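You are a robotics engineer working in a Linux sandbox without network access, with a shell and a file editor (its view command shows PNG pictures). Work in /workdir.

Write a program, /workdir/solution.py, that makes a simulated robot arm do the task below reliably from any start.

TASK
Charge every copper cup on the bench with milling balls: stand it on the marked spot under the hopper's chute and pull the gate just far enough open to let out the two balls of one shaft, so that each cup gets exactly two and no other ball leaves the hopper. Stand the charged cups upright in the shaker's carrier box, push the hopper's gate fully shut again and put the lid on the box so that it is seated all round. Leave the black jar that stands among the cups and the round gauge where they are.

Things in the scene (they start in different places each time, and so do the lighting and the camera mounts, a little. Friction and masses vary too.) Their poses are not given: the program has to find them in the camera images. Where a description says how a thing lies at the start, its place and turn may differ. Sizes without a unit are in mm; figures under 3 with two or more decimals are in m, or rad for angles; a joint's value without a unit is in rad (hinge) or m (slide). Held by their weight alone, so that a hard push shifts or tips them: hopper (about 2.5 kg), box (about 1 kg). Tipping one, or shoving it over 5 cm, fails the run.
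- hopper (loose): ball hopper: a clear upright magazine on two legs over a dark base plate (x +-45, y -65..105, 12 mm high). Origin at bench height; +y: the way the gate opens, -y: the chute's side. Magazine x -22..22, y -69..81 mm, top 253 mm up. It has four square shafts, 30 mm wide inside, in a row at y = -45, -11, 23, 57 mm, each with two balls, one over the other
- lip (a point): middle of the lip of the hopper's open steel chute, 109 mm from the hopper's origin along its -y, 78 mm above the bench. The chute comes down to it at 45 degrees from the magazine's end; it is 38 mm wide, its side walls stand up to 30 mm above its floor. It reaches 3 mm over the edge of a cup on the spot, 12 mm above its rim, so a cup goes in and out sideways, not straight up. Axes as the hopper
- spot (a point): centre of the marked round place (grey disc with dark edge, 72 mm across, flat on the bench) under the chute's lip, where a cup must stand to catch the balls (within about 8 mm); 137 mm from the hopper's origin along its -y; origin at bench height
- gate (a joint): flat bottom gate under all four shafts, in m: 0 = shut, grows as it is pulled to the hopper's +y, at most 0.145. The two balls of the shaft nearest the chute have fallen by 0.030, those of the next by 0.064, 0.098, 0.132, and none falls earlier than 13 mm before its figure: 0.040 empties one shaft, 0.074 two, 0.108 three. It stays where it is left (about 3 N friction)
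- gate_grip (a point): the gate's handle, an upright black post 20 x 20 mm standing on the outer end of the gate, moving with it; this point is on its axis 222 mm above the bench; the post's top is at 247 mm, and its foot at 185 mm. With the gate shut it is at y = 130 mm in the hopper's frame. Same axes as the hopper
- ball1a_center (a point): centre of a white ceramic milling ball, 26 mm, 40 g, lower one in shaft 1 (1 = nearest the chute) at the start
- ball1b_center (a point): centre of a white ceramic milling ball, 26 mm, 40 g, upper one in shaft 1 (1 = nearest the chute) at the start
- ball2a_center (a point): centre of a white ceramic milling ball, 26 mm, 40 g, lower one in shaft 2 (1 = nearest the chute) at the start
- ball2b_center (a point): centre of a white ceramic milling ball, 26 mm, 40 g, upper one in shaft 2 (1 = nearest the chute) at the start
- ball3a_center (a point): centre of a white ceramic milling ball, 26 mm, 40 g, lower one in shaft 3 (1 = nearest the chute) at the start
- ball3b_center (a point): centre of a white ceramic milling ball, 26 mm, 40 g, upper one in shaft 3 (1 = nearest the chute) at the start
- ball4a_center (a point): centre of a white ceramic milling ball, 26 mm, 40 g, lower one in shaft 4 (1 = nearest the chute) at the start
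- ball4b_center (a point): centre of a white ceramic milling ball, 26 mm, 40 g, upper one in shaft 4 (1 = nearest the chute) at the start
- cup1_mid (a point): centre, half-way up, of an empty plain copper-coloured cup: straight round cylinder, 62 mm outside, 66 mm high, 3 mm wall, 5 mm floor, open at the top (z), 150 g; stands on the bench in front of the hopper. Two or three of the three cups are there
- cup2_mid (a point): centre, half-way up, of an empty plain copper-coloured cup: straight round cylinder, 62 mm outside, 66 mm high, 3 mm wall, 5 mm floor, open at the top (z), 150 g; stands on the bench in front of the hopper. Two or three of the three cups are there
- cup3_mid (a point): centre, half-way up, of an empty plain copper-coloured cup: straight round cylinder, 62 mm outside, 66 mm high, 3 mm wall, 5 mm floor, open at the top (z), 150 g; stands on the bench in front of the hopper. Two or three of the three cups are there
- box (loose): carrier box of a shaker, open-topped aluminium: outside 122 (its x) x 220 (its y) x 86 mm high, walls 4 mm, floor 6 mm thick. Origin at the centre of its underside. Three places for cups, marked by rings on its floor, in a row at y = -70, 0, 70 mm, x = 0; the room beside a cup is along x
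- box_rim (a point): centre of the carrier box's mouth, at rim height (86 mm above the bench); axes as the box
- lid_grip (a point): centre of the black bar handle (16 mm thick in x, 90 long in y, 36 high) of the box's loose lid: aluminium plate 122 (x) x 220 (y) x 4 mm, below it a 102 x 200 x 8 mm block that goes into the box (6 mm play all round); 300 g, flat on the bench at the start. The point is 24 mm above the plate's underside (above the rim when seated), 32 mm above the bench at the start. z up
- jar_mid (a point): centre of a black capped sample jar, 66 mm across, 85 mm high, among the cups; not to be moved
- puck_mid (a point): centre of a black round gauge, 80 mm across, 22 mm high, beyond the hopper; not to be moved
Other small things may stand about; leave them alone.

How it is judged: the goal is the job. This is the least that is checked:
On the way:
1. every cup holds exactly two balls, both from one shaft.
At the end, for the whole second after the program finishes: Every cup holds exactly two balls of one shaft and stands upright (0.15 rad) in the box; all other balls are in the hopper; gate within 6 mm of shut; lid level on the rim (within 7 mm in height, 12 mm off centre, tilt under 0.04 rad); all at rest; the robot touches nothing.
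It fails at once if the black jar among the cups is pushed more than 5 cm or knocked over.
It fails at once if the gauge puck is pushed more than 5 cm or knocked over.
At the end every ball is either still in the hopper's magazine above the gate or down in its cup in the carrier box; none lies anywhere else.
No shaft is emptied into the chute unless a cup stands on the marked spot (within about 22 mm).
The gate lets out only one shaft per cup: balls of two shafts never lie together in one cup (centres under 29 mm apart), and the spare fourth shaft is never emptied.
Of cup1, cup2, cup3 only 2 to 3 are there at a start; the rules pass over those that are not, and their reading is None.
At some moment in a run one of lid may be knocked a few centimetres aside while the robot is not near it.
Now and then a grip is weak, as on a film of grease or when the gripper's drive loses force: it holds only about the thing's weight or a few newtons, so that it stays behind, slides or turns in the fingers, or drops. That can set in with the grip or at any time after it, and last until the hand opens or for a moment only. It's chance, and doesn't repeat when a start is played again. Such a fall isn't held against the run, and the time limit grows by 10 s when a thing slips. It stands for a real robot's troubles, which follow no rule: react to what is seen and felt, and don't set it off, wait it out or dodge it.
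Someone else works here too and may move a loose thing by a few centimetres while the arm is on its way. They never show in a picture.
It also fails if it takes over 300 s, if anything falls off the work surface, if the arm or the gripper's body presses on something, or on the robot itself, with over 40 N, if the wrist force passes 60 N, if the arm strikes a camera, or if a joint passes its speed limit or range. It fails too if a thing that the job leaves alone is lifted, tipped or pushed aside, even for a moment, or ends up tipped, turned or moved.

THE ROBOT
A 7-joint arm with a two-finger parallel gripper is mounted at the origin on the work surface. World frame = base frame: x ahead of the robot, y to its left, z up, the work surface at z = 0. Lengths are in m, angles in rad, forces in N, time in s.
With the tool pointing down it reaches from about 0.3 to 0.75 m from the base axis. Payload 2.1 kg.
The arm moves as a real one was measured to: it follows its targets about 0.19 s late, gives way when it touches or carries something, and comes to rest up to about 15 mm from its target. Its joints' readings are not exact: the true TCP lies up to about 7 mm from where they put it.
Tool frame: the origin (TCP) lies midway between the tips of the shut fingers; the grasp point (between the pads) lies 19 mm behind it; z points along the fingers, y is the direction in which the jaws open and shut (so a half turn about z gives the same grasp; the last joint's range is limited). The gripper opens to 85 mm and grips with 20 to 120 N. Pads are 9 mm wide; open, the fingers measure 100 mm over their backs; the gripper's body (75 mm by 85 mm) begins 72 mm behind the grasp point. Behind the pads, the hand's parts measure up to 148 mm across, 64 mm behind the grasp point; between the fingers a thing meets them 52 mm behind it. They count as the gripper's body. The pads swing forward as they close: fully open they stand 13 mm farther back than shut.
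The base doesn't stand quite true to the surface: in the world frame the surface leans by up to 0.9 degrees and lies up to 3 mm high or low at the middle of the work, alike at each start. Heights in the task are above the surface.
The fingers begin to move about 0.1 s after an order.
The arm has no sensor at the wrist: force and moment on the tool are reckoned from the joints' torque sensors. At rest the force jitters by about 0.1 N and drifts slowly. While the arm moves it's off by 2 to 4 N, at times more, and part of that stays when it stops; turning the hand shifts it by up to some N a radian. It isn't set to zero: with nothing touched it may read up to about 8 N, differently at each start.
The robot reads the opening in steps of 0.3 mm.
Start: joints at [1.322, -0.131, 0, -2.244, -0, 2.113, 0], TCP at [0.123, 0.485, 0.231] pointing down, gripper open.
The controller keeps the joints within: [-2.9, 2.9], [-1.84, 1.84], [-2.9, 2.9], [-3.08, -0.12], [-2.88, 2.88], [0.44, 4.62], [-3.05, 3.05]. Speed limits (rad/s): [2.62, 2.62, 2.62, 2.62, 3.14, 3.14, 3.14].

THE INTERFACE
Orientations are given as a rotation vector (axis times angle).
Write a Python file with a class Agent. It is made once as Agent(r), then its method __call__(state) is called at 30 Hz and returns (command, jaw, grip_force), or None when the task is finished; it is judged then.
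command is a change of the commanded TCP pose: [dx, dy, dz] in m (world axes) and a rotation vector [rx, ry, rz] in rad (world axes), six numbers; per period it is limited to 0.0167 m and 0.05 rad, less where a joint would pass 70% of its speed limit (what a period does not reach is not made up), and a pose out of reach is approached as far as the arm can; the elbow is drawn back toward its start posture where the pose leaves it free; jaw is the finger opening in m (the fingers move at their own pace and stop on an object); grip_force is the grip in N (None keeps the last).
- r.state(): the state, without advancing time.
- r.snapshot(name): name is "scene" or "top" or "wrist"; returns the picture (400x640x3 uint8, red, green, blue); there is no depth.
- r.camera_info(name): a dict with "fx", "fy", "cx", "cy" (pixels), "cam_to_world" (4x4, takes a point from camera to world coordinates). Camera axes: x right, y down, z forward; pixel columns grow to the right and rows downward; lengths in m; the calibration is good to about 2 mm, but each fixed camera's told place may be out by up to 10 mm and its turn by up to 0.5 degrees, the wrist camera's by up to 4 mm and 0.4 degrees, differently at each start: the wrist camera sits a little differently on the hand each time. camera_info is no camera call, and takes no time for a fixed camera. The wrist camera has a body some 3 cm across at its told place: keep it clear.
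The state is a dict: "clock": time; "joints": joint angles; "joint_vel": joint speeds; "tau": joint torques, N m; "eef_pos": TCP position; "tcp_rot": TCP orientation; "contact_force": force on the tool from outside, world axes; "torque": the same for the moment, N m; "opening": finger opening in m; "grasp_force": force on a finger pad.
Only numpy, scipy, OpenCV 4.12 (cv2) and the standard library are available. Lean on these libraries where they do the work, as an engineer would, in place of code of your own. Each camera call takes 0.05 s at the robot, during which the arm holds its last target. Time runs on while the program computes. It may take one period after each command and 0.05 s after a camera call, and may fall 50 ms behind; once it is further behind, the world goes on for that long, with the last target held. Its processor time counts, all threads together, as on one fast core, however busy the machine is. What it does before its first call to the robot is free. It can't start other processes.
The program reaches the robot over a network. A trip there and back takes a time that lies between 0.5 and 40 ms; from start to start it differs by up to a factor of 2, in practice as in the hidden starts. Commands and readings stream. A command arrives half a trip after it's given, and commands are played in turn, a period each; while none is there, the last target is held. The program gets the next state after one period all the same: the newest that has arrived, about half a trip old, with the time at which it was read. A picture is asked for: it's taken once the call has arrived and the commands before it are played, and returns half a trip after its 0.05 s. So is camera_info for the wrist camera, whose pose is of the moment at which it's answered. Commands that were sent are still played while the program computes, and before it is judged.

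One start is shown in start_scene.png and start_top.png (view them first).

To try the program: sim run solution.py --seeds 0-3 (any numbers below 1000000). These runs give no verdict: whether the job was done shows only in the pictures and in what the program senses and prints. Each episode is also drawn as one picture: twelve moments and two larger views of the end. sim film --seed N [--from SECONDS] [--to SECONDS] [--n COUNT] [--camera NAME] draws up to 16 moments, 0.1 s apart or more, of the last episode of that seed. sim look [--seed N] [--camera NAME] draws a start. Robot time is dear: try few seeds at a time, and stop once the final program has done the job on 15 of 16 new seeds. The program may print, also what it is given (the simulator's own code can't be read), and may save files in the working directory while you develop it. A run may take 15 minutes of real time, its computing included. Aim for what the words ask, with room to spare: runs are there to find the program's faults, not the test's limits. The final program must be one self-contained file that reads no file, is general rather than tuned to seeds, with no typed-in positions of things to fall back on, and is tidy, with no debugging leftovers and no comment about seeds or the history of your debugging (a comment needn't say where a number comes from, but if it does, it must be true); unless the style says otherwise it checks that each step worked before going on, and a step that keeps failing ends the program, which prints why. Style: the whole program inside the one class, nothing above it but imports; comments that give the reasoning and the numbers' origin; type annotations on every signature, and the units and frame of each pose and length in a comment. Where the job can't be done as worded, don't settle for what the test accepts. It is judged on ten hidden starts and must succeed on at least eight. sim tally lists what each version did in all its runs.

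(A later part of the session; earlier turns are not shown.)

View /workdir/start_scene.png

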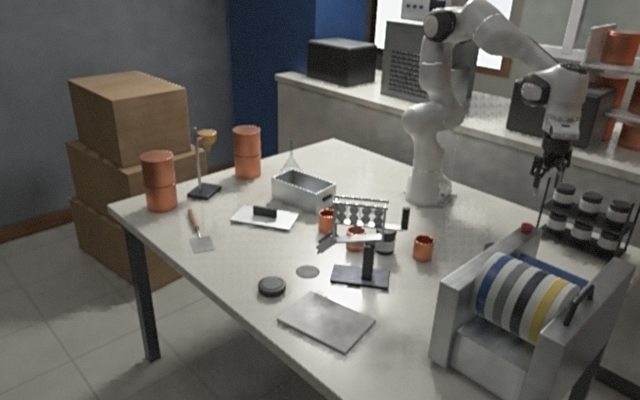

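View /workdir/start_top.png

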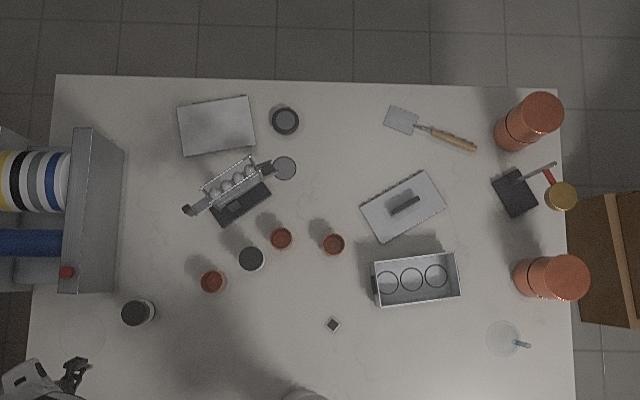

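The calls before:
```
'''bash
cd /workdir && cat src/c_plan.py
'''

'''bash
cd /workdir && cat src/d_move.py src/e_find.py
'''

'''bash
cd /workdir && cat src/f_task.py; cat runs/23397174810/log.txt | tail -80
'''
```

```text
    # ------------------------------------------------------------------ the arm and the hand

    @staticmethod
    def tools(stances: np.ndarray) -> np.ndarray:
        """The tool's poses (n, 4, 4) for stances (n, 5), m."""
        stances = np.atleast_2d(stances)
        poses = np.tile(np.eye(4), (len(stances), 1, 1))
        angles = np.c_[stances[:, 3:], np.full(len(stances), np.pi)]
        poses[:, :3, :3], poses[:, :3, 3] = Rotation.from_euler("ZYX", angles).as_matrix(), stances[:, :3]
        return poses

    @staticmethod
    def twist(goal: np.ndarray, now: np.ndarray) -> np.ndarray:
        """Shift (m) and rotation vector from one 4x4 matrix to another, in their parent frame."""
        turn = Rotation.from_matrix(goal[:3, :3] @ now[:3, :3].T)
        return np.r_[goal[:3, 3] - now[:3, 3], turn.as_rotvec()]

    @staticmethod
    def shifted(matrix: np.ndarray, twist: np.ndarray) -> np.ndarray:
        """A 4x4 matrix moved by a twist (m, rad) given in its parent frame."""
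        result = matrix.copy()
        result[:3, :3] = Rotation.from_rotvec(twist[3:]).as_matrix() @ matrix[:3, :3]
        result[:3, 3] += twist[:3]
        return result

    @staticmethod
    def links(joints: np.ndarray) -> np.ndarray:
        """Frames of the 7 joints and of the tool in the world frame, m.

        Franka's published DH table, which gives the robot's own readings with the TCP 298 mm
        along the last axis.
        """
        frames, frame = [], np.eye(4)
        for a, d, twist, angle in zip((0, 0, 0, 0.0825, -0.0825, 0, 0.088, 0),
                                      (0.333, 0, 0.316, 0, 0.384, 0, 0, 0.298),
                                      (0, -1, 1, 1, -1, 1, 1, 0), (*joints, 0)):
            c, s, flat = np.cos(angle), np.sin(angle), 1 - abs(twist)
            frame = frame @ np.array([[c, -s, 0, a], [s * flat, c * flat, -twist, -d * twist],
                                      [s * twist, c * twist, flat, d * flat], [0, 0, 0, 1]])
            frames.append(frame)
        return np.array(frames)

    @staticmethod
    def jacobian(frames: np.ndarray, point: np.ndarray) -> np.ndarray:
        """6x7 Jacobian of a point on the tool (world frame, m)."""
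        axes = frames[:7, :3, 2]
        return np.vstack([np.cross(axes, point - frames[:7, :3, 3]).T, axes.T])

    def elbow(self, stances: np.ndarray) -> np.ndarray:
        """Roughly joint 4 for each stance, from the triangle of shoulder, elbow and wrist.

        At -0.47 rad the arm is stretched straight, and beyond its reach it stays at that.
        """
        poses = self.tools(stances)
        axis = poses[:, :3, 2]
        to_shoulder = (0, 0, 0.333) - poses[:, :3, 3] + 0.298 * axis
        along = (to_shoulder * axis).sum(axis=1)
        across = np.linalg.norm(np.cross(to_shoulder, axis), axis=1) - 0.088
        upper, fore = np.hypot(0.316, 0.0825), np.hypot(0.384, 0.0825)
        cos = (along ** 2 + across ** 2 - upper ** 2 - fore ** 2) / (2 * upper * fore)
        return -0.467 - np.arccos(np.clip(cos, -1, 1))

    def reachable(self, stance: np.ndarray, solids: np.ndarray) -> bool:
        """Whether the arm takes a stance in comfort, with its wrist clear of the solids.

        The controller draws joint 3 back to zero, so it is held there. The limits keep the
        wrist off the upper arm (joint 4), away from its singular postures (joints 4, 5, 6),
        and the last joint 0.25 rad inside its range.
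        """
        goal, free = self.BENCH @ self.tools(stance)[0], [0, 1, 3, 4, 5, 6]
        bearing = np.arctan2(stance[1], stance[0])
        joints = np.array([bearing, 0.2, 0, -2.2, 0, 2.4, bearing - stance[3]])
        for _ in range(25):
            frames = self.links(joints)
            error = self.twist(goal, frames[7])
            if np.abs(error).max() < 1e-3:
                break
            step = np.linalg.lstsq(self.jacobian(frames, frames[7, :3, 3])[:, free], error)[0]
            joints[free] += step / max(1, np.abs(step).max() / 0.4)
        else:
            return False
        if not (-2.9 < joints[3] < self.STRETCHED and abs(joints[4]) < 1.2 and joints[5] < 3.0
                and abs(joints[6]) < 2.8):
            return False
        # Joint 6's housing: about 55 mm in radius and 130 mm to either side.
        wrist = frames[5, :3, 3] + np.outer((-0.075, 0, 0.075), frames[5, :3, 2])
        return bool(self.distances(wrist, solids).min() > 0.065)

    @classmethod
    def hand(cls, opening: float) -> np.ndarray:
        """Spheres (x, y, z, radius; tool frame, m) that fill the hand at an opening (m).

        Read off top-camera pictures of the hand held level; worked here in mm.
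        """
        pad = 500 * opening
        tip = np.sqrt(57.15 ** 2 - (pad - 5) ** 2) - 56.9  # the pads swing on 57 mm links
        side = [(0, pad + 3.5, tip - z, 5) for z in (4, 11, 18, 25)]
        side += [(0, pad + 6, tip - z, 7.5) for z in (30, 38, 46, 54)]
        for x, u in product((-1, 1), np.linspace(0, 1, 4)):
            side += [(6 * x, pad + 26 + u * (36 - pad), tip - 68 - u * 48, 8),  # outer link
                     (12 * x, pad + 6 + u * (6 - pad), tip - 65 - u * (52 + tip), 8)]  # inner link
        side += [(0, pad + 15, tip - 66, 10), (7, 14, -103, 13), (-7, 14, -103, 13), (0, 26, -125, 19)]
        body = [(x, y, -153, 12) for x, y in cls.circle(26, count=10)]
        body += [(x, y, -213, 15) for x, y in cls.circle(30, count=10)]
        body += [(0, 0, -178, 38), (0, 0, -245, 46), (0, 0, -290, 46), (0, 0, -335, 46),
                 (55, 18, -218, 22), (56, 48, -215, 20), (60, 68, -213, 16),  # boss on the last link
                 (-74, 11, -172, 20)]  # camera
        return np.vstack([side, np.multiply(side, (1, -1, 1, 1)), body]) / 1000

    def load(self, kind: str, hold: np.ndarray) -> np.ndarray:
        """Spheres (tool frame, m) round the outside of a carried cup or lid.

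        hold: the thing's own frame in the tool frame, m.
        """
        if kind == "cup":
            own = [(x, y, z, 0.003) for z in (0.003, 0.023, 0.043, 0.063)
                   for x, y in self.circle(0.028, count=20)]
        else:
            own = [(x, y, 0.006, 0.006) for size in ((0.055, 0.104), (0.02, 0.07))
                   for x, y in self.View.walk(self.oblong(*size), 0.012)[0]]
        own = np.array(own)
        return np.c_[own[:, :3] @ hold[:3, :3].T + hold[:3, 3], own[:, 3]]

    # ------------------------------------------------------------------ planning

    class Grip(NamedTuple):
        """How a kind of thing is held, m."""

        height: float  # of the held point on the thing's axis, own frame
        depth: float  # of that point behind the TCP, tool frame
        aheads: tuple  # of that point along the tool's x, the liked one first
        width: float
        lean: float  # rad, the liked one
        creep: float  # the least slip in the fingers that pictures tell from their own error
        openings: tuple  # to come and go with, the roomiest first

    # A cup is held by its top 25 mm, so that the knuckles stay above the box's rim and the
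    # chute; its weight then hangs below the pads. It lands 2 mm short of the aim, on average.
    # At the lid the tips end 12 mm above the plate, and off-centre only if the middle is blocked.
    GRIPS = {"cup": Grip(0.055, 0.023, (0.0015,), 0.062, 0.26, 0.002, (0.085, 0.073)),
             "lid": Grip(0.040, 0.016, (0.0, -0.025, 0.025), 0.016, 0.0, 0.004, (0.050, 0.034))}
    # The first lean clears the chute and points the wrist camera straight down into the cup.
    LEANS = (0.26, -0.26, 0.44, -0.44, 0.12, -0.12, 0.61, -0.61, 0.78, -0.78)

    class Site(NamedTuple):
        """How to take a thing from a place, or leave it there."""

        stance: np.ndarray  # with the thing at the place
        opening: float  # m
        empty_way: list  # shifts of the stance (bench frame, m) that take the open hand out
        laden_way: list  # the same with the thing in the hand
        merit: float  # m: the least clearance, less the dislikes

    @staticmethod
    def distances(points: np.ndarray, solids: np.ndarray) -> np.ndarray:
        """Signed distance of each point (bench frame, m) from the nearest solid, m."""
        points = points.astype(np.float32)
        flat = points.reshape(-1, 3)
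        low_corner, high_corner = flat.min(axis=0) - 0.1, flat.max(axis=0) + 0.1
        least = np.full(points.shape[:-1], 0.1, np.float32)
        for x, y, yaw, half_x, half_y, low, high, radius in solids:
            size = np.hypot(half_x, half_y) + radius
            if (low_corner[:2] - size > (x, y)).any() or (high_corner[:2] + size < (x, y)).any():
                continue
            dx, dy, c, s = points[..., 0] - x, points[..., 1] - y, np.cos(yaw), np.sin(yaw)
            u, v = np.abs(c * dx + s * dy) - half_x, np.abs(c * dy - s * dx) - half_y
            side = (np.hypot(np.maximum(u, 0), np.maximum(v, 0))
                    + np.minimum(np.maximum(u, v), 0) - radius)
            up = np.maximum(low - points[..., 2], points[..., 2] - high)
            least = np.minimum(least, np.hypot(np.maximum(side, 0), np.maximum(up, 0))
                               + np.minimum(np.maximum(side, up), 0))
        return least

    def clearance(self, stances: np.ndarray, spheres: np.ndarray, solids: np.ndarray) -> np.ndarray:
        """For each stance, the gap (m) between spheres of the tool frame and the solids."""
        poses = self.tools(stances)
        points = spheres[:, :3] @ poses[:, :3, :3].transpose(0, 2, 1) + poses[:, None, :3, 3]
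        return (self.distances(points, solids) - spheres[:, 3]).min(axis=1)

    @staticmethod
    def along(stance: np.ndarray, way: Iterable[ArrayLike]) -> list:
        """The stances of a way, given as shifts (bench frame, m) of one stance."""
        return [stance + np.r_[shift, 0, 0] for shift in way]

    def best_way(self, stance: np.ndarray, ways: list, bodies: list, enough: float) -> tuple:
        """The first of the ways out that has enough clearance (m), else the roomiest.

        A way must end where the hand can rise freely above everything. bodies: spheres (tool
        frame, m), the solids that they must avoid, and a factor on their clearance.
        """
        best = (-np.inf, ways[0])
        for way in ways:
            stops = [stance, *self.along(stance, way)]
            path = np.vstack([np.linspace(a, b, int(np.linalg.norm(b - a) / 0.012) + 2)
                              for a, b in zip(stops, stops[1:])]
                             + self.along(stops[-1], np.outer(np.arange(0.015, 0.25, 0.02), (0, 0, 1))))
            gap = np.inf
            for spheres, solids, factor in bodies:
                if gap > max(best[0], self.SCANT):
                    gap = min(gap, factor * self.clearance(path, spheres, solids).min())
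            if gap > best[0] + 0.001:
                best = (gap, way)
            if best[0] >= enough - 0.001:
                break
        return best

    def plan_site(self, thing: Thing, place: np.ndarray, leans: Iterable[float], liked_yaw: float,
                  yaws: Optional[Iterable[float]] = None, ignore: Iterable[Thing] = ()
                  ) -> Optional[Site]:
        """The best grasp of a cup or the lid standing at a place (a pose, m), if there is one.

        The same plan serves to fetch the thing from there and to bring it there. All yaws are
        tried unless some are given. If the thing is in the hand, it stays as it is held.
        """
        if thing is self.lid and place[2, 3] > self.LID_SEAT / 2:  # it is meant to touch the box
            ignore = [*ignore, self.box, *self.stowed()]
        grip, solids = self.GRIPS[thing.kind], self.solids([thing, *ignore], min(place[2, 3], 0.005))
        held_at = [(ahead, 0, -grip.depth) for ahead in grip.aheads]
        if thing is self.held:
            held_at = [(self.hold @ (0, 0, grip.height, 1))[:3]]
        yaws = liked_yaw + np.arange(24) * np.pi / 12 if yaws is None else np.array(yaws)
        bearing = np.arctan2(place[1, 3], place[0, 3])
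        yaws = (yaws - bearing + np.pi) % (2 * np.pi) - np.pi + bearing
        stances = np.array([(*point, yaw, lean) for point, lean, yaw in product(held_at, leans, yaws)])
        # Dislikes are weighed in metres of clearance: for an off-centre hold, a long turn, an
        # odd lean, narrow jaws.
        dislike = (0.3 * np.abs(stances[:, 0] - held_at[0][0])
                   + 0.001 * np.abs(stances[:, 3] - liked_yaw) + 0.002 * (stances[:, 4] < 0)
                   + 0.01 * np.abs(np.abs(stances[:, 4]) - grip.lean))
        reach = np.einsum("nij,nj->ni", self.tools(stances)[:, :3, :3], stances[:, :3])
        stances[:, :3] = (place @ (0, 0, grip.height, 1))[:3] - reach
        options = []
        for rank, opening in enumerate(grip.openings):
            gaps = np.minimum(self.clearance(stances, self.hand(opening), solids), self.AMPLE)
            options += [(gap - cost - 0.004 * rank, gap, opening, stance)
                        for gap, cost, stance in zip(gaps, dislike, stances) if gap > self.SCANT]
        lift = 0.004  # a third of the 12 mm between a cup's rim and the chute's lip
        best, tried = None, 0
        for bound, gap, opening, stance in sorted(options, key=lambda option: -option[0]):
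            if tried == 12 or (best and best.merit >= bound - 0.002):
                break
            if not self.reachable(stance, solids):
                continue
            tried += 1
            yaw, lean = stance[3:]
            slants = [lean, 0] + [np.copysign(s, lean) for s in (0.7, 1.05, 1.4)]
            empty_ways = [[length * np.array([np.sin(s) * np.cos(yaw), np.sin(s) * np.sin(yaw), np.cos(s)])]
                          for length, s in product((0.075, 0.12), slants)]
            away = yaw + np.pi * (lean < 0)
            laden_ways = [[(0, 0, 0.02)]] + [
                [(0, 0, lift)] + [(length * np.cos(away + turn), length * np.sin(away + turn), z)
                                  for z in (lift, 0.02)]
                for length, turn in product((0.03, 0.06, 0.11), (0, 0.6, -0.6, 1.2, -1.2, 1.7, -1.7))]
            room, empty_way = self.best_way(stance, empty_ways, [(self.hand(opening), solids, 1)], gap)
            room = min(room, gap)
            if room > self.SCANT:
                # The thing must keep 4 mm from all else; the 7 mm left under the chute count as
                # ample. Only a solid that it already stands nearer than 6 mm to is shrunk to that.
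                load = self.load(thing.kind, np.linalg.inv(self.tools(stance)[0]) @ place)
                standing = np.array([self.clearance(stance, load, solid[None])[0] for solid in solids])
                shrunk = solids + np.outer(np.maximum(0.006 - standing, 0), (0, 0, 0, 0, 0, 1, -1, -1))
                laden = [(load + (0, 0, 0, 0.0035), shrunk, 4), (self.hand(grip.width), solids, 1)]
                laden_room, laden_way = self.best_way(stance, laden_ways, laden, room)
                room = min(room, laden_room)
                if room > self.SCANT and (not best or bound - gap + room > best.merit):
                    best = self.Site(stance, opening, empty_way, laden_way, bound - gap + room)
        return best

    def timed(self, stops: list, speed: float, blend: float) -> np.ndarray:
        """Stances, one per period, from the present one through the stops.

        Each leg is a minimum-jerk move with a peak of speed (m/s), 1.1 rad/s and 0.7 m/s^2 at
        most, and overlaps the last by the share blend of the shorter one's time. The whole is
        slowed if the elbow would pass 1.1 rad/s, well before the controller cuts commands.
        """
        legs = np.diff([self.stance, *stops], axis=0)
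        legs = legs[np.abs(legs).max(axis=1) > 1e-4]
        if not len(legs):
            return np.array(stops[-1:])
        lengths, turns = np.linalg.norm(legs[:, :3], axis=1), np.linalg.norm(legs[:, 3:], axis=1)
        times = np.maximum.reduce([1.875 * lengths / speed, 1.875 * turns / 1.1,
                                   np.sqrt(5.8 * lengths / 0.7), np.full(len(legs), 0.3)])
        for _ in range(2):
            starts = np.r_[0, np.cumsum(times[:-1] - blend * np.minimum(times[:-1], times[1:]))]
            clock = np.arange(1, np.ceil((starts + times).max() * self.RATE) + 1) / self.RATE
            u = np.clip((clock[:, None] - starts) / times, 0, 1)
            path = self.stance + (u ** 3 * (10 - 15 * u + 6 * u * u)) @ legs
            times *= np.clip(np.abs(np.diff(self.elbow(path))).max() * self.RATE / 1.1, 1, 2)
        return path

    def within_reach(self, stance: np.ndarray) -> np.ndarray:
        """A stance, moved toward or away from the base as far as the elbow needs."""
        outward = np.r_[stance[:2] / np.linalg.norm(stance[:2]), 0, 0, 0]
        options = stance + np.outer(sorted(np.arange(-30, 31) * 0.005, key=abs), outward)
        bends = self.elbow(options)
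        return options[((bends < self.STRETCHED) & (bends > -2.95)).argmax()]

    def route(self, goal: np.ndarray) -> np.ndarray:
        """The lowest up-across-down path to a stance that keeps clear of everything.

        At each height the straight way is tried, then ways that bow to the side, then one with
        sharper corners. 30 mm are kept in the open, where the arm is fast and things may have
        been shifted; near the ends, as much as the ends themselves have. A load makes do with
        22 mm, since cups tip and balls jump out if they fall from much over 0.1 m.
        """
        solids = self.solids()
        spheres = self.hand(self.state["opening"] if self.held else max(self.jaw, self.state["opening"]))
        if self.held:
            spheres = np.vstack([spheres, self.load(self.held.kind, self.hold)])
        ends = np.array([self.stance, goal])
        end_gaps = np.minimum(self.clearance(ends, spheres, solids), self.AMPLE)
        lowest = ends[:, 2].max()
        heights = [lowest] + [z for z in (0.10, 0.125, 0.15, 0.175, 0.21, 0.26, 0.30, 0.33, 0.36)
                              if z > lowest + 0.01]
        sideways = np.r_[goal[1] - self.stance[1], self.stance[0] - goal[0], 0, 0, 0]
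        bows = (0.3, -0.3) if np.linalg.norm(sideways) > 0.12 else ()
        best = (-np.inf, None)
        for z, (blend, bow) in product(heights, [(0.5, 0), *product([0.5], bows), (0.15, 0)]):
            stops = [np.r_[end[:2], z, end[3:]] for end in ends]
            if bow:
                stops.insert(1, np.mean(stops, axis=0) + bow * sideways)
            path = self.timed([*map(self.within_reach, stops), goal], 0.36, blend)
            probes = path[np.unique(np.cumsum(np.abs(np.diff(path, axis=0, prepend=path[:1]))
                                              @ (1, 1, 1, 0.1, 0.2)) // 0.018, return_index=True)[1]]
            off_ends = np.linalg.norm(probes[:, None, :2] - ends[:, :2], axis=2)
            wanted = np.minimum((end_gaps - 0.004 + 0.25 * off_ends).min(axis=1), 0.022 if self.held else 0.03)
            spare = (self.clearance(probes, spheres, solids) - wanted).min()
            bends = self.elbow(probes)
            if bends.max() > self.STRETCHED + 0.2 or bends.min() < -3.0:
                spare -= 1.0
            if spare > best[0]:
                best = (spare, path)
            if spare >= 0:
                break
        if best[0] < -0.018:
            raise self.Mishap("there is no clear way for the hand")
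        return best[1]
```

```text
    # ------------------------------------------------------------------ moving

    def __init__(self, r: Any) -> None:
        """r: the robot's interface."""
        self.robot = r
        self.looks, self.shapes = self.make_looks(), self.make_shapes()
        self.things = [self.Thing("fence", np.eye(4))]
        self.hopper = self.box = self.lid = None  # three of the things, once they are found
        self.clutter = np.zeros((0, 8))  # unknown small things, as from solids
        self.beside_spot: list = []  # the jar or gauge if near it, with its offset (bench frame, m)
        self.stand = np.array([0, self.SPOT_Y])  # where the last cup was aimed, hopper frame, m
        self.top_shift = np.zeros(2)  # what the top camera's told place lacks, bench frame, m
        self.told_mount = self.mount = np.eye(4)  # wrist camera in the tool frame: told, true; m
        self.held: Optional[Agent.Thing] = None
        self.hold = np.eye(4)  # the held thing's own frame in the tool frame, m
        self.jaw, self.squeeze = self.FULL_OPEN, 20.0  # m, N
        # The directions in which the servo winds up until the error is gone, as a 6x6
        # projection (world frame): fewer than all while the hand is on something fixed.
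        self.firm = np.eye(6)
        self.failing = False  # the grip on the held thing has been seen or felt to be weak
        self.lost: Optional[Agent.Thing] = None  # a thing that has to be found again
        self.shafts_emptied, self.gate_shut, self.covered = 0, False, False
        self.gate_zero: Optional[float] = None  # m, what the pictures make of the shut gate
        self.state = r.state()
        self.calm = self.state["contact_force"]  # N, world frame: the reading's slow drift
        tool = self.measured()
        self.stance = np.r_[tool[:3, 3], np.arctan2(tool[1, 0], tool[0, 0]), 0.0]  # wanted now
        self.commanded = self.expected = self.BENCH @ tool  # tool frame to world frame, m
        self.history = [self.commanded] * 4
        self.integral = np.zeros(6)  # world frame, m and rad
        self.job = self.run()

    def __call__(self, state: dict) -> Optional[tuple]:
        """Runs the job on by one period; returns (command, jaw, grip force), None at the end."""
        self.state = state
        self.calm = self.calm + np.clip(state["contact_force"] - self.calm, -4, 4) / self.RATE
        try:
            next(self.job)
        except StopIteration:
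            return None
        except self.Failure as failure:
            print(f"Stopped: {failure}")
            return None
        return self.servo(), self.jaw, self.squeeze

    def measured(self) -> np.ndarray:
        """The tool's pose by the joints' readings, m."""
        world = self.shifted(np.eye(4), np.r_[self.state["eef_pos"], self.state["tcp_rot"]])
        return np.linalg.inv(self.BENCH) @ world

    def servo(self) -> np.ndarray:
        """The command (world frame, m and rad) that brings the arm to the wanted stance.

        Left alone the arm sticks up to 15 mm short, because of friction in its joints. So the
        command is offset by a PID term, and by what its springs need to overcome 70% of that
        friction. Springs (Nm/rad; N/m at the flange) and friction (Nm) are from a fit to
        logged moves; the gains were tuned on a simulation of that fit.
        """
        wanted = self.BENCH @ self.tools(self.stance)[0]
        # The error is taken against where an arm with the usual lag would be by now.
        advance = 0.25 * self.twist(self.history[0], self.expected)
        self.expected = self.shifted(self.expected, advance)
        velocity = self.twist(wanted, self.history[-1]) * self.RATE
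        self.history = self.history[1:] + [wanted]
        error = self.twist(self.expected, self.BENCH @ self.measured())
        frames = self.links(self.state["joints"])
        at_tcp = self.jacobian(frames, frames[7, :3, 3])
        at_flange = self.jacobian(frames, frames[6, :3, 3] + 0.107 * frames[6, :3, 2])
        springs = (np.diag([40, 30, 50, 25, 35, 25, 10])
                   + (at_flange.T * (750, 750, 750, 15, 15, 15)) @ at_flange)
        urge = np.clip(np.linalg.pinv(at_tcp) @ (error + 0.1 * velocity) / 0.003, -1, 1)
        friction = 0.7 * np.array([0.35, 1.75, 0.4, 1.45, 1.0, 0.55, 0.37]) * urge
        if np.linalg.norm(self.state["contact_force"] - self.calm) < 12.0:
            self.integral = self.integral + self.firm @ error * 2.5 / self.RATE
        damping = 0.08 * (advance * self.RATE - at_tcp @ self.state["joint_vel"])
        offset = 0.8 * error + self.integral + damping + at_tcp @ np.linalg.solve(springs, friction)
        command = self.twist(self.shifted(wanted, offset), self.commanded)
        command /= max(1, np.linalg.norm(command[:3]) / 0.0165, np.linalg.norm(command[3:]) / 0.049)
        self.commanded = self.shifted(self.commanded, command)
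        return command

    def tick(self) -> Generator:
        """Lets one period pass, and notices if the grip weakens or what it held is gone."""
        yield
        if self.held:
            self.held.pose = self.measured() @ self.hold
            if self.state["grasp_force"] < 0.6 * self.SQUEEZE:
                self.failing, self.squeeze = True, self.RESERVE
            if self.state["opening"] < self.GRIPS[self.held.kind].width - 0.007:
                raise self.Mishap(f"the {self.held.kind} slipped out of the hand")

    def wait(self, seconds: float) -> Generator:
        """Holds the present stance."""
        for _ in range(round(seconds * self.RATE)):
            yield from self.tick()

    def settle(self, tolerance: float = 0.001) -> Generator:
        """Waits, 1.5 s at most, until the TCP is at rest within tolerance (m) of the stance."""
        recent = []
        for _ in range(round(1.5 * self.RATE)):
            yield from self.tick()
            error = self.twist(self.tools(self.stance)[0], self.measured()) * np.repeat([1, 0.2], 3)
            recent = recent[-3:] + [error]
            if (len(recent) == 4 and np.abs(error).max() < tolerance
                    and np.abs(error - recent[0]).max() < 0.0008):
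                return

    def straight_down(self) -> Optional[np.ndarray]:
        """The stance with the held thing on the bench below it, if there is room for that."""
        stance = self.stance - (0, 0, (self.tools(self.stance)[0] @ self.hold)[2, 3], 0, 0)
        spheres = np.vstack([self.hand(self.FULL_OPEN), self.load(self.held.kind, self.hold)])
        solids = np.vstack([self.solids(), self.clutter])
        over_box = self.in_box(replace(self.held, pose=self.tools(stance)[0] @ self.hold))
        if over_box or self.clearance(np.linspace(stance, self.stance, 8), spheres, solids).min() < 0.01:
            return None
        return stance

    def follow(self, path: np.ndarray, guard: float, bail: bool = False) -> Generator:
        """Runs along a path of stances; backs off if the force changes by over guard (N).

        With bail, a failing grip ends the move as soon as there is bare bench below.
        """
        recent = []
        for index, stance in enumerate(path):
            self.stance = stance
            yield from self.tick()
            if bail and self.held and self.failing and self.straight_down() is not None:
                raise self.Mishap(f"the grip on the {self.held.kind} is failing")
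            recent = recent[-2:] + [np.linalg.norm(self.state["contact_force"] - self.calm)]
            if min(recent) > guard:
                # The arm lags some 7 periods, so the touch lies that far back along the path.
                yield from self.follow(self.timed([path[max(0, index - 14)]], 0.3, 0), np.inf)
                raise self.Mishap(f"the hand ran into something ({recent[-1]:.0f} N)")

    def glide(self, stops: list, speed: float = 0.13) -> Generator:
        """A slow, guarded move through stances, at speed (m/s) at most."""
        yield from self.follow(self.timed(stops, speed, 0.25), 12.0)

    def travel(self, goal: np.ndarray) -> Generator:
        """A fast move to a stance, over whatever is in between."""
        yield from self.follow(self.route(goal), 20.0, bail=True)

    def open_hand(self, opening: float) -> Generator:
        """Moves the empty fingers to an opening (m)."""
        self.held, self.jaw, self.failing = None, opening, False
        for _ in range(2 * self.RATE):
            if abs(self.state["opening"] - opening) < 0.0015:
                return
            yield from self.tick()
        raise self.Mishap("the fingers are blocked")

    def close_hand(self, width: float, force: float) -> Generator:
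        """Grips with a force (N) something of a known width (m)."""
        self.jaw, self.squeeze, self.firm = 0.0, force, np.zeros((6, 6))
        recent = []
        for _ in range(2 * self.RATE):
            yield from self.tick()
            recent = recent[-7:] + [self.state["opening"]]
            if len(recent) == 8 and np.ptp(recent[2:]) < 0.0005:
                break
        if abs(recent[-1] - width) > 0.005:
            raise self.Mishap(f"the fingers shut to {recent[-1]:.3f} m instead of {width:.3f} m")

    def touch_down(self, floor: float) -> Generator:
        """Lowers the held thing until it stands; returns by how much (m) that was above the
        TCP height floor (bench frame, m), at which it should.

        Hand and arm give way, so a good landing reads 1 to 7 mm low.
        """
        forces = []
        for _ in range(4):
            yield from self.tick()
            forces.append(self.state["contact_force"][2])
        calm, start = np.mean(forces), self.integral
        for _ in range(3 * self.RATE):
            self.stance = self.stance - (0, 0, 0.016 / self.RATE, 0, 0)
            yield from self.tick()
            forces = forces[-1:] + [self.state["contact_force"][2]]
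            height = self.measured()[2, 3]
            if min(forces) > calm + 5.0 or height < floor - 0.010:
                break
        # Take the pressure off, or the hand would spring down as it lets go.
        self.stance[2], self.integral, self.firm = height, start, np.zeros((6, 6))
        yield from self.wait(0.15)
        return height - floor

    # ------------------------------------------------------------------ finding things

    def all_of(self, kind: str) -> list:
        """The known things of a kind."""
        return [thing for thing in self.things if thing.kind == kind]

    def stowed(self) -> list:
        """The cups that stand charged in the box."""
        return [thing for thing in self.things if thing.stowed]

    def spot(self) -> np.ndarray:
        """The marked spot, bench frame, m."""
        return self.hopper.outward((0, self.SPOT_Y, 0))

    def in_box(self, thing: Thing) -> bool:
        """Whether a thing's origin is over the box's floor, some 17 mm or more from its walls."""
        return bool((np.abs(self.box.inward(thing.pose[:3, 3])[:2]) < (0.04, 0.09)).all())

    def top_view(self) -> View:
        """A picture from the top camera, with its place mended as far as is known."""
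        image, info = self.robot.snapshot("top"), self.robot.camera_info("top")
        camera = np.linalg.inv(self.BENCH) @ info["cam_to_world"]
        camera[:2, 3] += self.top_shift
        return self.View(image, info, camera)

    def calibrate(self) -> None:
        """Finds how the wrist camera really sits (tool frame, m) from where the pads show.

        The pads are where the work is done, so a shift that puts them right also takes up
        most of the camera's small turn.
        """
        image, info = self.robot.snapshot("wrist"), self.robot.camera_info("wrist")
        self.told_mount = np.linalg.inv(self.BENCH @ self.measured()) @ info["cam_to_world"]
        view = self.View(image, info, self.told_mount)
        fits = [view.fit(self.Thing("pads", self.upright((x, y, 0))), self.looks["pads"],
                         (0.005, 0.005, 0.003, 0, 0, 0, 0), (6, 4, 2, 2))
                for x, y in product((-0.002, 0.002), repeat=2)]
        pads = max(fits, key=lambda fit: fit.support)
        self.mount = self.told_mount
        if pads.support > 0.6:
            self.mount = np.linalg.inv(pads.pose) @ self.told_mount

    def look(self) -> Generator:
        """Comes to rest and returns a wrist picture with the hand masked out."""
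        yield from self.settle(0.005)
        image, info = self.robot.snapshot("wrist"), self.robot.camera_info("wrist")
        tool = np.linalg.inv(self.BENCH) @ info["cam_to_world"] @ np.linalg.inv(self.told_mount)
        view = self.View(image, info, tool @ self.mount)
        view.tcp = tool[:3, 3]
        for *centre, radius in self.hand(self.state["opening"]):
            if centre[2] > -0.115:
                point = (tool @ (*centre, 1))[:3]
                depth = (point - view.camera[:3, 3]) @ view.camera[:3, 2]
                cv2.circle(view.clear, view.project(point).astype(int).tolist(),
                           int(view.focal[0] * radius / depth) + 5, 0, -1)
        if self.held:
            self.check_hold(view, tool)
        return view

    def check_hold(self, view: View, tool: np.ndarray) -> None:
        """Measures how the held thing sits in the hand (tool: its pose, m), then masks it."""
        thing = self.held
        thing.pose = tool @ self.hold
        # Starts: how far it may have slid down and forward in the fingers (m), and its pitch.
        # A cup hangs from the pads and stays upright, but the lid can pitch between them.
        starts = [*product((0, 0.005, 0.011, 0.017, 0.023), (0, -0.004, 0.004), (0,))]
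        if thing is self.lid:
            starts += product((0.005, 0.015), (0,), (-0.16, -0.08, 0.08, 0.16))
        # A fit about as good as the last one is kept, so that a rival one does not pass for a slip.
        best, enough = replace(thing, support=0.0), np.clip(thing.support - 0.08, 0.55, 0.8)
        for drop, forward, pitch in starts:
            if best.support < enough:
                slip = np.r_[forward * tool[:3, 0] - (0, 0, drop), pitch * thing.pose[:3, 0]]
                freedom = (0.003, 0.003, 0.005, 0.04 if pitch else 0.01, 0.01, 0.02, 0)
                fit = view.fit(replace(thing, pose=self.shifted(thing.pose, slip)),
                               self.looks[thing.kind], freedom, (14, 7, 4, 2))
                best = fit if fit.support > best.support + 0.08 else best
        thing.support = best.support
        if best.support < 0.35:
            self.failing = True
            raise self.Mishap(f"the {thing.kind} has turned in the hand")
        if thing.pose[2, 3] - best.pose[2, 3] > 0.005:
            self.squeeze = self.RESERVE
        thing.pose, self.hold = best.pose, np.linalg.inv(tool) @ best.pose
        for part in self.looks[thing.kind]:
            outline = thing.outward(np.c_[1.05 * part.outline, np.zeros(len(part.outline))])
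            view.hide(view.clear, outline[:, :2], *(thing.pose[2, 3] + np.array([part.low, part.high])))

    def room_for(self, thing: Thing, places: np.ndarray) -> np.ndarray:
        """Which places (bench frame, m) a thing could be at, given where the others are."""
        others = [other for other in self.things if other.kind in ("hopper", "box", "lid")]
        if thing in others:
            return np.ones(places.shape[:-1], bool)
        # Only half the radius is asked for, as the others' places are not exact either.
        solids = self.solids([thing] + [t for t in others if t.kind != "hopper"])
        return self.distances(places + (0, 0, 0.01), solids) > 0.015

    def find(self, view: View, thing: Thing, reach: float = 0.05, turn: float = 0.3,
             least: float = 0.4) -> bool:
        """Seeks a thing within reach (m) and turn (rad) of its known pose, and notes its new
        pose if that has the least support asked for."""
        parts, large = self.looks[thing.kind], thing.kind in ("hopper", "box", "lid")
        # The hopper and the box hide parts of themselves.
        view.solids = self.solids([] if thing.kind in ("hopper", "box") else [thing])
        height = 0.0
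        if thing.kind in ("cup", "lid") and self.in_box(thing):
            height = self.BOX_FLOOR if thing.kind == "cup" else self.LID_SEAT
        start = replace(thing, pose=self.upright((*thing.xy, height), thing.yaw))
        # The true tool can be tilted by a degree from its reading; a large thing shows that.
        turn, tilt = turn * large, 0.015 if large and view.tcp is not None else 0.003
        freedom = (0.005, 0.005, 0.005 if large else 0.003, tilt, tilt, min(turn, 0.03), 0.004)
        fit = view.fit(thing if abs(thing.pose[2, 3] - height) < 0.012 else start, parts, freedom)
        # It takes better evidence to believe that a thing has moved, and again that it has turned.
        for steps in sorted({0, int(turn / 0.025)}):
            if fit.support < 0.85:
                yaws = thing.yaw + 0.025 * np.arange(-steps, steps + 1)
                score, yaws, places = view.search(start, parts, (reach, reach), yaws, 0.002)
                best = np.unravel_index(np.where(self.room_for(thing, places), score, -1).argmax(),
                                        score.shape)
                moved = view.fit(replace(start, pose=self.upright(places[best], yaws[best])), parts, freedom)
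                far = np.abs(self.twist(moved.pose, thing.pose)[[0, 1, 5]]) > (0.012, 0.012, 0.05)
                fit = moved if moved.support > fit.support + 0.1 * far.any() else fit
        # A rim has two edges and a shadow a third, so a fit can settle on the wrong one. The
        # dark rings, which are unmistakable, lead it back; then it is shaken until it fits well.
        if rings := [part for part in parts if part.kind == "line"]:
            guide = view.fit(fit, rings, (0.005, 0.005, 0.008, 0, 0, 0, 0), (9, 5, 2))
            if guide.support > 0.6:
                guided = view.fit(guide, parts, freedom)
                fit = guided if guided.support > fit.support - 0.1 else fit
        ray = fit.pose[:3, 3] - view.camera[:3, 3]
        ways = (fit.pose[:3, 1], fit.pose[:3, 0], -ray / ray[2]) if large else ()
        for size, way, sign in product((0.004, 0.009), ways, (1, -1)):
            if 0.2 < fit.support < (0.88 if size < 0.006 else 0.78):
                shaken = replace(fit, pose=self.upright(fit.pose[:3, 3] + sign * size * way, fit.yaw))
                shaken = view.fit(shaken, parts, freedom)
                fit = shaken if shaken.support > fit.support + 0.03 else fit
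        if fit.support < least:
            return False
        thing.tilt = float(np.linalg.norm(fit.pose[:2, 2]))
        if thing.kind in ("hopper", "box") and view.tcp is not None:
            # These two stand level, so the tilt is the hand's: it is taken out of the picture
            # by a turn about the TCP, where the camera was calibrated.
            level = self.shifted(np.eye(4), np.r_[view.tcp, np.cross(fit.pose[:3, 2], (0, 0, 1))])
            level = level @ self.upright(-view.tcp)
            view.camera, fit.pose = level @ view.camera, level @ fit.pose
        before, thing.pose = thing.pose, self.upright(fit.pose[:3, 3], fit.yaw)
        thing.gate, thing.support = fit.gate, fit.support
        if thing is self.box:
            for cup in self.stowed():
                cup.pose = thing.pose @ np.linalg.inv(before) @ cup.pose
        return True

    def measure(self, *things: Thing) -> Generator:
        """Takes a wrist picture, in which these things must be found; returns the picture.

        The things near the hand are measured too, since the joints' errors cancel only
        between things seen in the same picture.
        """
        view = yield from self.look()
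        for thing in things:
            if not self.find(view, thing):
                if not self.held and thing.kind in ("cup", "lid"):
                    self.lost = thing
                raise self.Unseen(f"the {thing.kind} is not to be seen where it was")
        for other in self.things[1:]:
            gap = self.distances(np.r_[self.stance[:2], 0.01], self.solids(set(self.things) - {other}))
            if other in (*things, self.held) or other.stowed or gap > 0.09:
                continue
            # Without its handle in sight, the lid is too easily mistaken for its shadow.
            handle = view.project(other.outward([[(0, y, 0.05) for y in (-0.04, 0, 0.04)]]))
            if other.kind == "cup" or other is self.lid and view.read(view.clear, handle).sum() >= 2:
                self.find(view, other)
            elif other is not self.lid:  # often only a corner shows, which says little of its yaw
                self.find(view, other, 0.012, 0.002, 0.7 if other in (self.hopper, self.box) else 0.4)
        return view

    def peer(self, thing: Thing, stances: list) -> Generator:
        """Measures a thing past the one in the hand, from the first stance that shows it."""
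        spheres = np.vstack([self.hand(self.state["opening"]), self.load(self.held.kind, self.hold)])
        for stance in map(self.within_reach, stances):
            if self.clearance(stance, spheres, self.solids())[0] > 0.008:
                yield from self.travel(stance)
                with suppress(self.Unseen):
                    return (yield from self.measure(thing))
        raise self.Unseen(f"the {thing.kind} is not to be seen past the {self.held.kind}")

    def glance(self) -> None:
        """Notes from the top, where the arm does not hide them, if the lid or a waiting cup
        has been shifted by more than that camera's error."""
        view = self.top_view()
        for thing in [self.lid, *self.all_of("cup")]:
            known = thing.pose
            if thing is not self.held and not (thing.on_spot or self.in_box(thing)):
                found = self.find(view, thing, 0.07 if thing is self.lid else 0.045)
                if not (found and thing.support > 0.55 and np.linalg.norm(thing.xy - known[:2, 3]) > 0.018):
                    thing.pose = known

    def count_balls(self, view: View, cup: Thing) -> Optional[int]:
        """The balls in a cup, as pale discs on the level through their centres; None if too
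        little of that is in sight."""
        steps = np.arange(-28, 29) / 1000  # the cup's inside on a 1 mm grid, own frame
        level = np.stack(np.meshgrid(steps, steps, [0.018]), axis=-1)[:, :, 0]
        radius = np.linalg.norm(level[..., :2], axis=-1)
        eye = cup.inward(view.camera[:3, 3])
        at_rim = level + (eye - level) * (0.066 - 0.018) / (eye[2] - 0.018)
        view.solids = self.solids([cup])
        pixels = view.project(cup.outward(level))
        seen = ((np.linalg.norm(at_rim[..., :2], axis=-1) < 0.028)
                & (view.read(view.in_sight(cup.pose[2, 3] + 0.066), pixels) > 0))
        if seen[radius < 0.026].mean() < 0.85:
            return None
        # The copper's tint varies with the light, so paleness runs from 0 at the reddest part
        # of this same cup to 1 at white. In trials balls got over 0.5, matt floors under 0.3.
        colour = view.read(view.rgb, pixels)
        ratio = colour[..., 1] / np.maximum(colour[..., 0], 0.01)
        copper = np.percentile(ratio[seen & (radius < 0.026)], 15)
        paleness = cv2.blur((ratio - copper) / (1 - copper) * seen, (13, 13)) * (radius < 0.017)
        balls = 0
        while paleness.max() > 0.35:
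            centre = level[np.unravel_index(paleness.argmax(), paleness.shape)]
            paleness[np.linalg.norm(level - centre, axis=-1) < 0.021] = 0
            balls += 1
        return balls

    def discover(self, view: View, kind: str, least: float, most: int) -> None:
        """Adds up to most things of a kind that score least or more anywhere in reach."""
        parts = self.looks[kind]
        # The hopper's chute points to the box's side; the box and lid repeat after a half turn.
        yaws = np.arange(-1.57, 1.57, 0.05) if kind in ("hopper", "box", "lid") else [0.0]
        view.solids = np.zeros((0, 8))
        middle = self.Thing(kind, self.upright((0.55, 0, 0)))
        score, yaws, places = view.search(middle, parts, (0.33, 0.5), yaws, 0.003)
        for _ in range(most):
            for other in self.things[1:]:
                gap = 0.09 if other.kind in ("box", "lid") and kind in ("box", "lid") else 0.05
                score[np.linalg.norm(places[..., :2] - other.xy, axis=-1) < gap] = -1
                if other.kind == "hopper" and kind in ("jar", "puck"):  # the spot looks alike
                    score[np.linalg.norm(places - self.spot(), axis=-1) < 0.025] = -1
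            best = np.unravel_index(score.argmax(), score.shape)
            if score[best] >= least:
                self.things.append(self.Thing(kind, self.upright(places[best], yaws[best]),
                                              support=float(score[best])))

    def take_stock(self, view: View) -> None:
        """Finds all things in the first picture from the top.

        The least scores come from 200 trial pictures, where cups got 0.45 or more and other
        things 0.3 at most as cups. A second jar stands at the edge of the work area, and is
        avoided too. A jar can pass for the gauge, but not the other way, so jars come first.
        """
        for kind, least, most in (("box", 0.3, 1), ("hopper", 0.2, 1), ("lid", 0.25, 1),
                                  ("cup", 0.38, 3), ("jar", 0.55, 2), ("puck", 0.5, 1)):
            self.discover(view, kind, least, most)
            if kind != "puck" and not self.all_of(kind):
                raise self.Failure(f"no {kind} is to be seen")
            if kind in ("box", "hopper", "lid"):
                setattr(self, kind, self.things[-1])

    def survey(self) -> Generator:
        """Finds everything from the top, then again with the wrist camera.

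        The top camera's told pose can put things 25 mm off, but all alike; the wrist picture
        gives that shift, which then also mends the things that it does not show.
        """
        overview = self.top_view()
        self.calibrate()
        self.take_stock(overview)
        middle = np.mean([self.spot()[:2], *(cup.xy for cup in self.all_of("cup"))], axis=0)
        # 0.36 m clears the hopper by 0.1 m; upright, the camera looks about 70 mm ahead.
        above = np.array([np.clip(middle[0] - 0.01, 0.42, 0.6), middle[1], 0.36, 0, 0])
        yield from self.follow(self.timed([np.r_[self.stance[:2], above[2], self.stance[3:]], above],
                                          0.38, 0.5), 20.0)
        view = yield from self.look()
        things = self.things[1:]
        before = [thing.pose.copy() for thing in things]
        shifts = [thing.xy - pose[:2, 3] for thing, pose in zip(things, before)
                  if self.find(view, thing, 0.04)]
        if not shifts:
            raise self.Failure("the wrist camera does not show what the top camera did")
        self.top_shift = np.median(shifts, axis=0)
        overview.camera[:2, 3] += self.top_shift
        for thing, pose in zip(things, before):
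            thing.pose = self.shifted(pose, np.r_[self.top_shift, 0, 0, 0, 0])
        self.clutter = self.find_clutter(overview)
        for thing in things:
            self.find(view, thing, 0.015)
        offsets = [(t, t.xy - self.spot()[:2]) for t in self.all_of("jar") + self.all_of("puck")]
        self.beside_spot = [(t, offset) for t, offset in offsets if np.linalg.norm(offset) < 0.1]

    def find_clutter(self, view: View) -> np.ndarray:
        """Low blocks (as from solids) wherever a top picture has edges of no known thing."""
        view.solids = self.solids(self.all_of("fence"))
        unknown = cv2.erode(view.in_sight(-0.01), np.ones((11, 11), np.uint8))
        slope = cv2.magnitude(cv2.Sobel(view.grey, -1, 1, 0), cv2.Sobel(view.grey, -1, 0, 1))
        marks = cv2.dilate(((slope > 0.7) * unknown).astype(np.uint8), np.ones((5, 5), np.uint8))
        grid = np.stack(np.meshgrid(np.arange(0.24, 0.9, 0.015), np.arange(-0.55, 0.55, 0.015), [0.0]),
                        axis=-1)[:, :, 0]
        return np.array([(x, y, 0, 0.005, 0.005, 0, 0.03, 0)
                         for x, y, _ in grid[view.read(marks, view.project(grid)) > 0]],
                        np.float32).reshape(-1, 8)
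```

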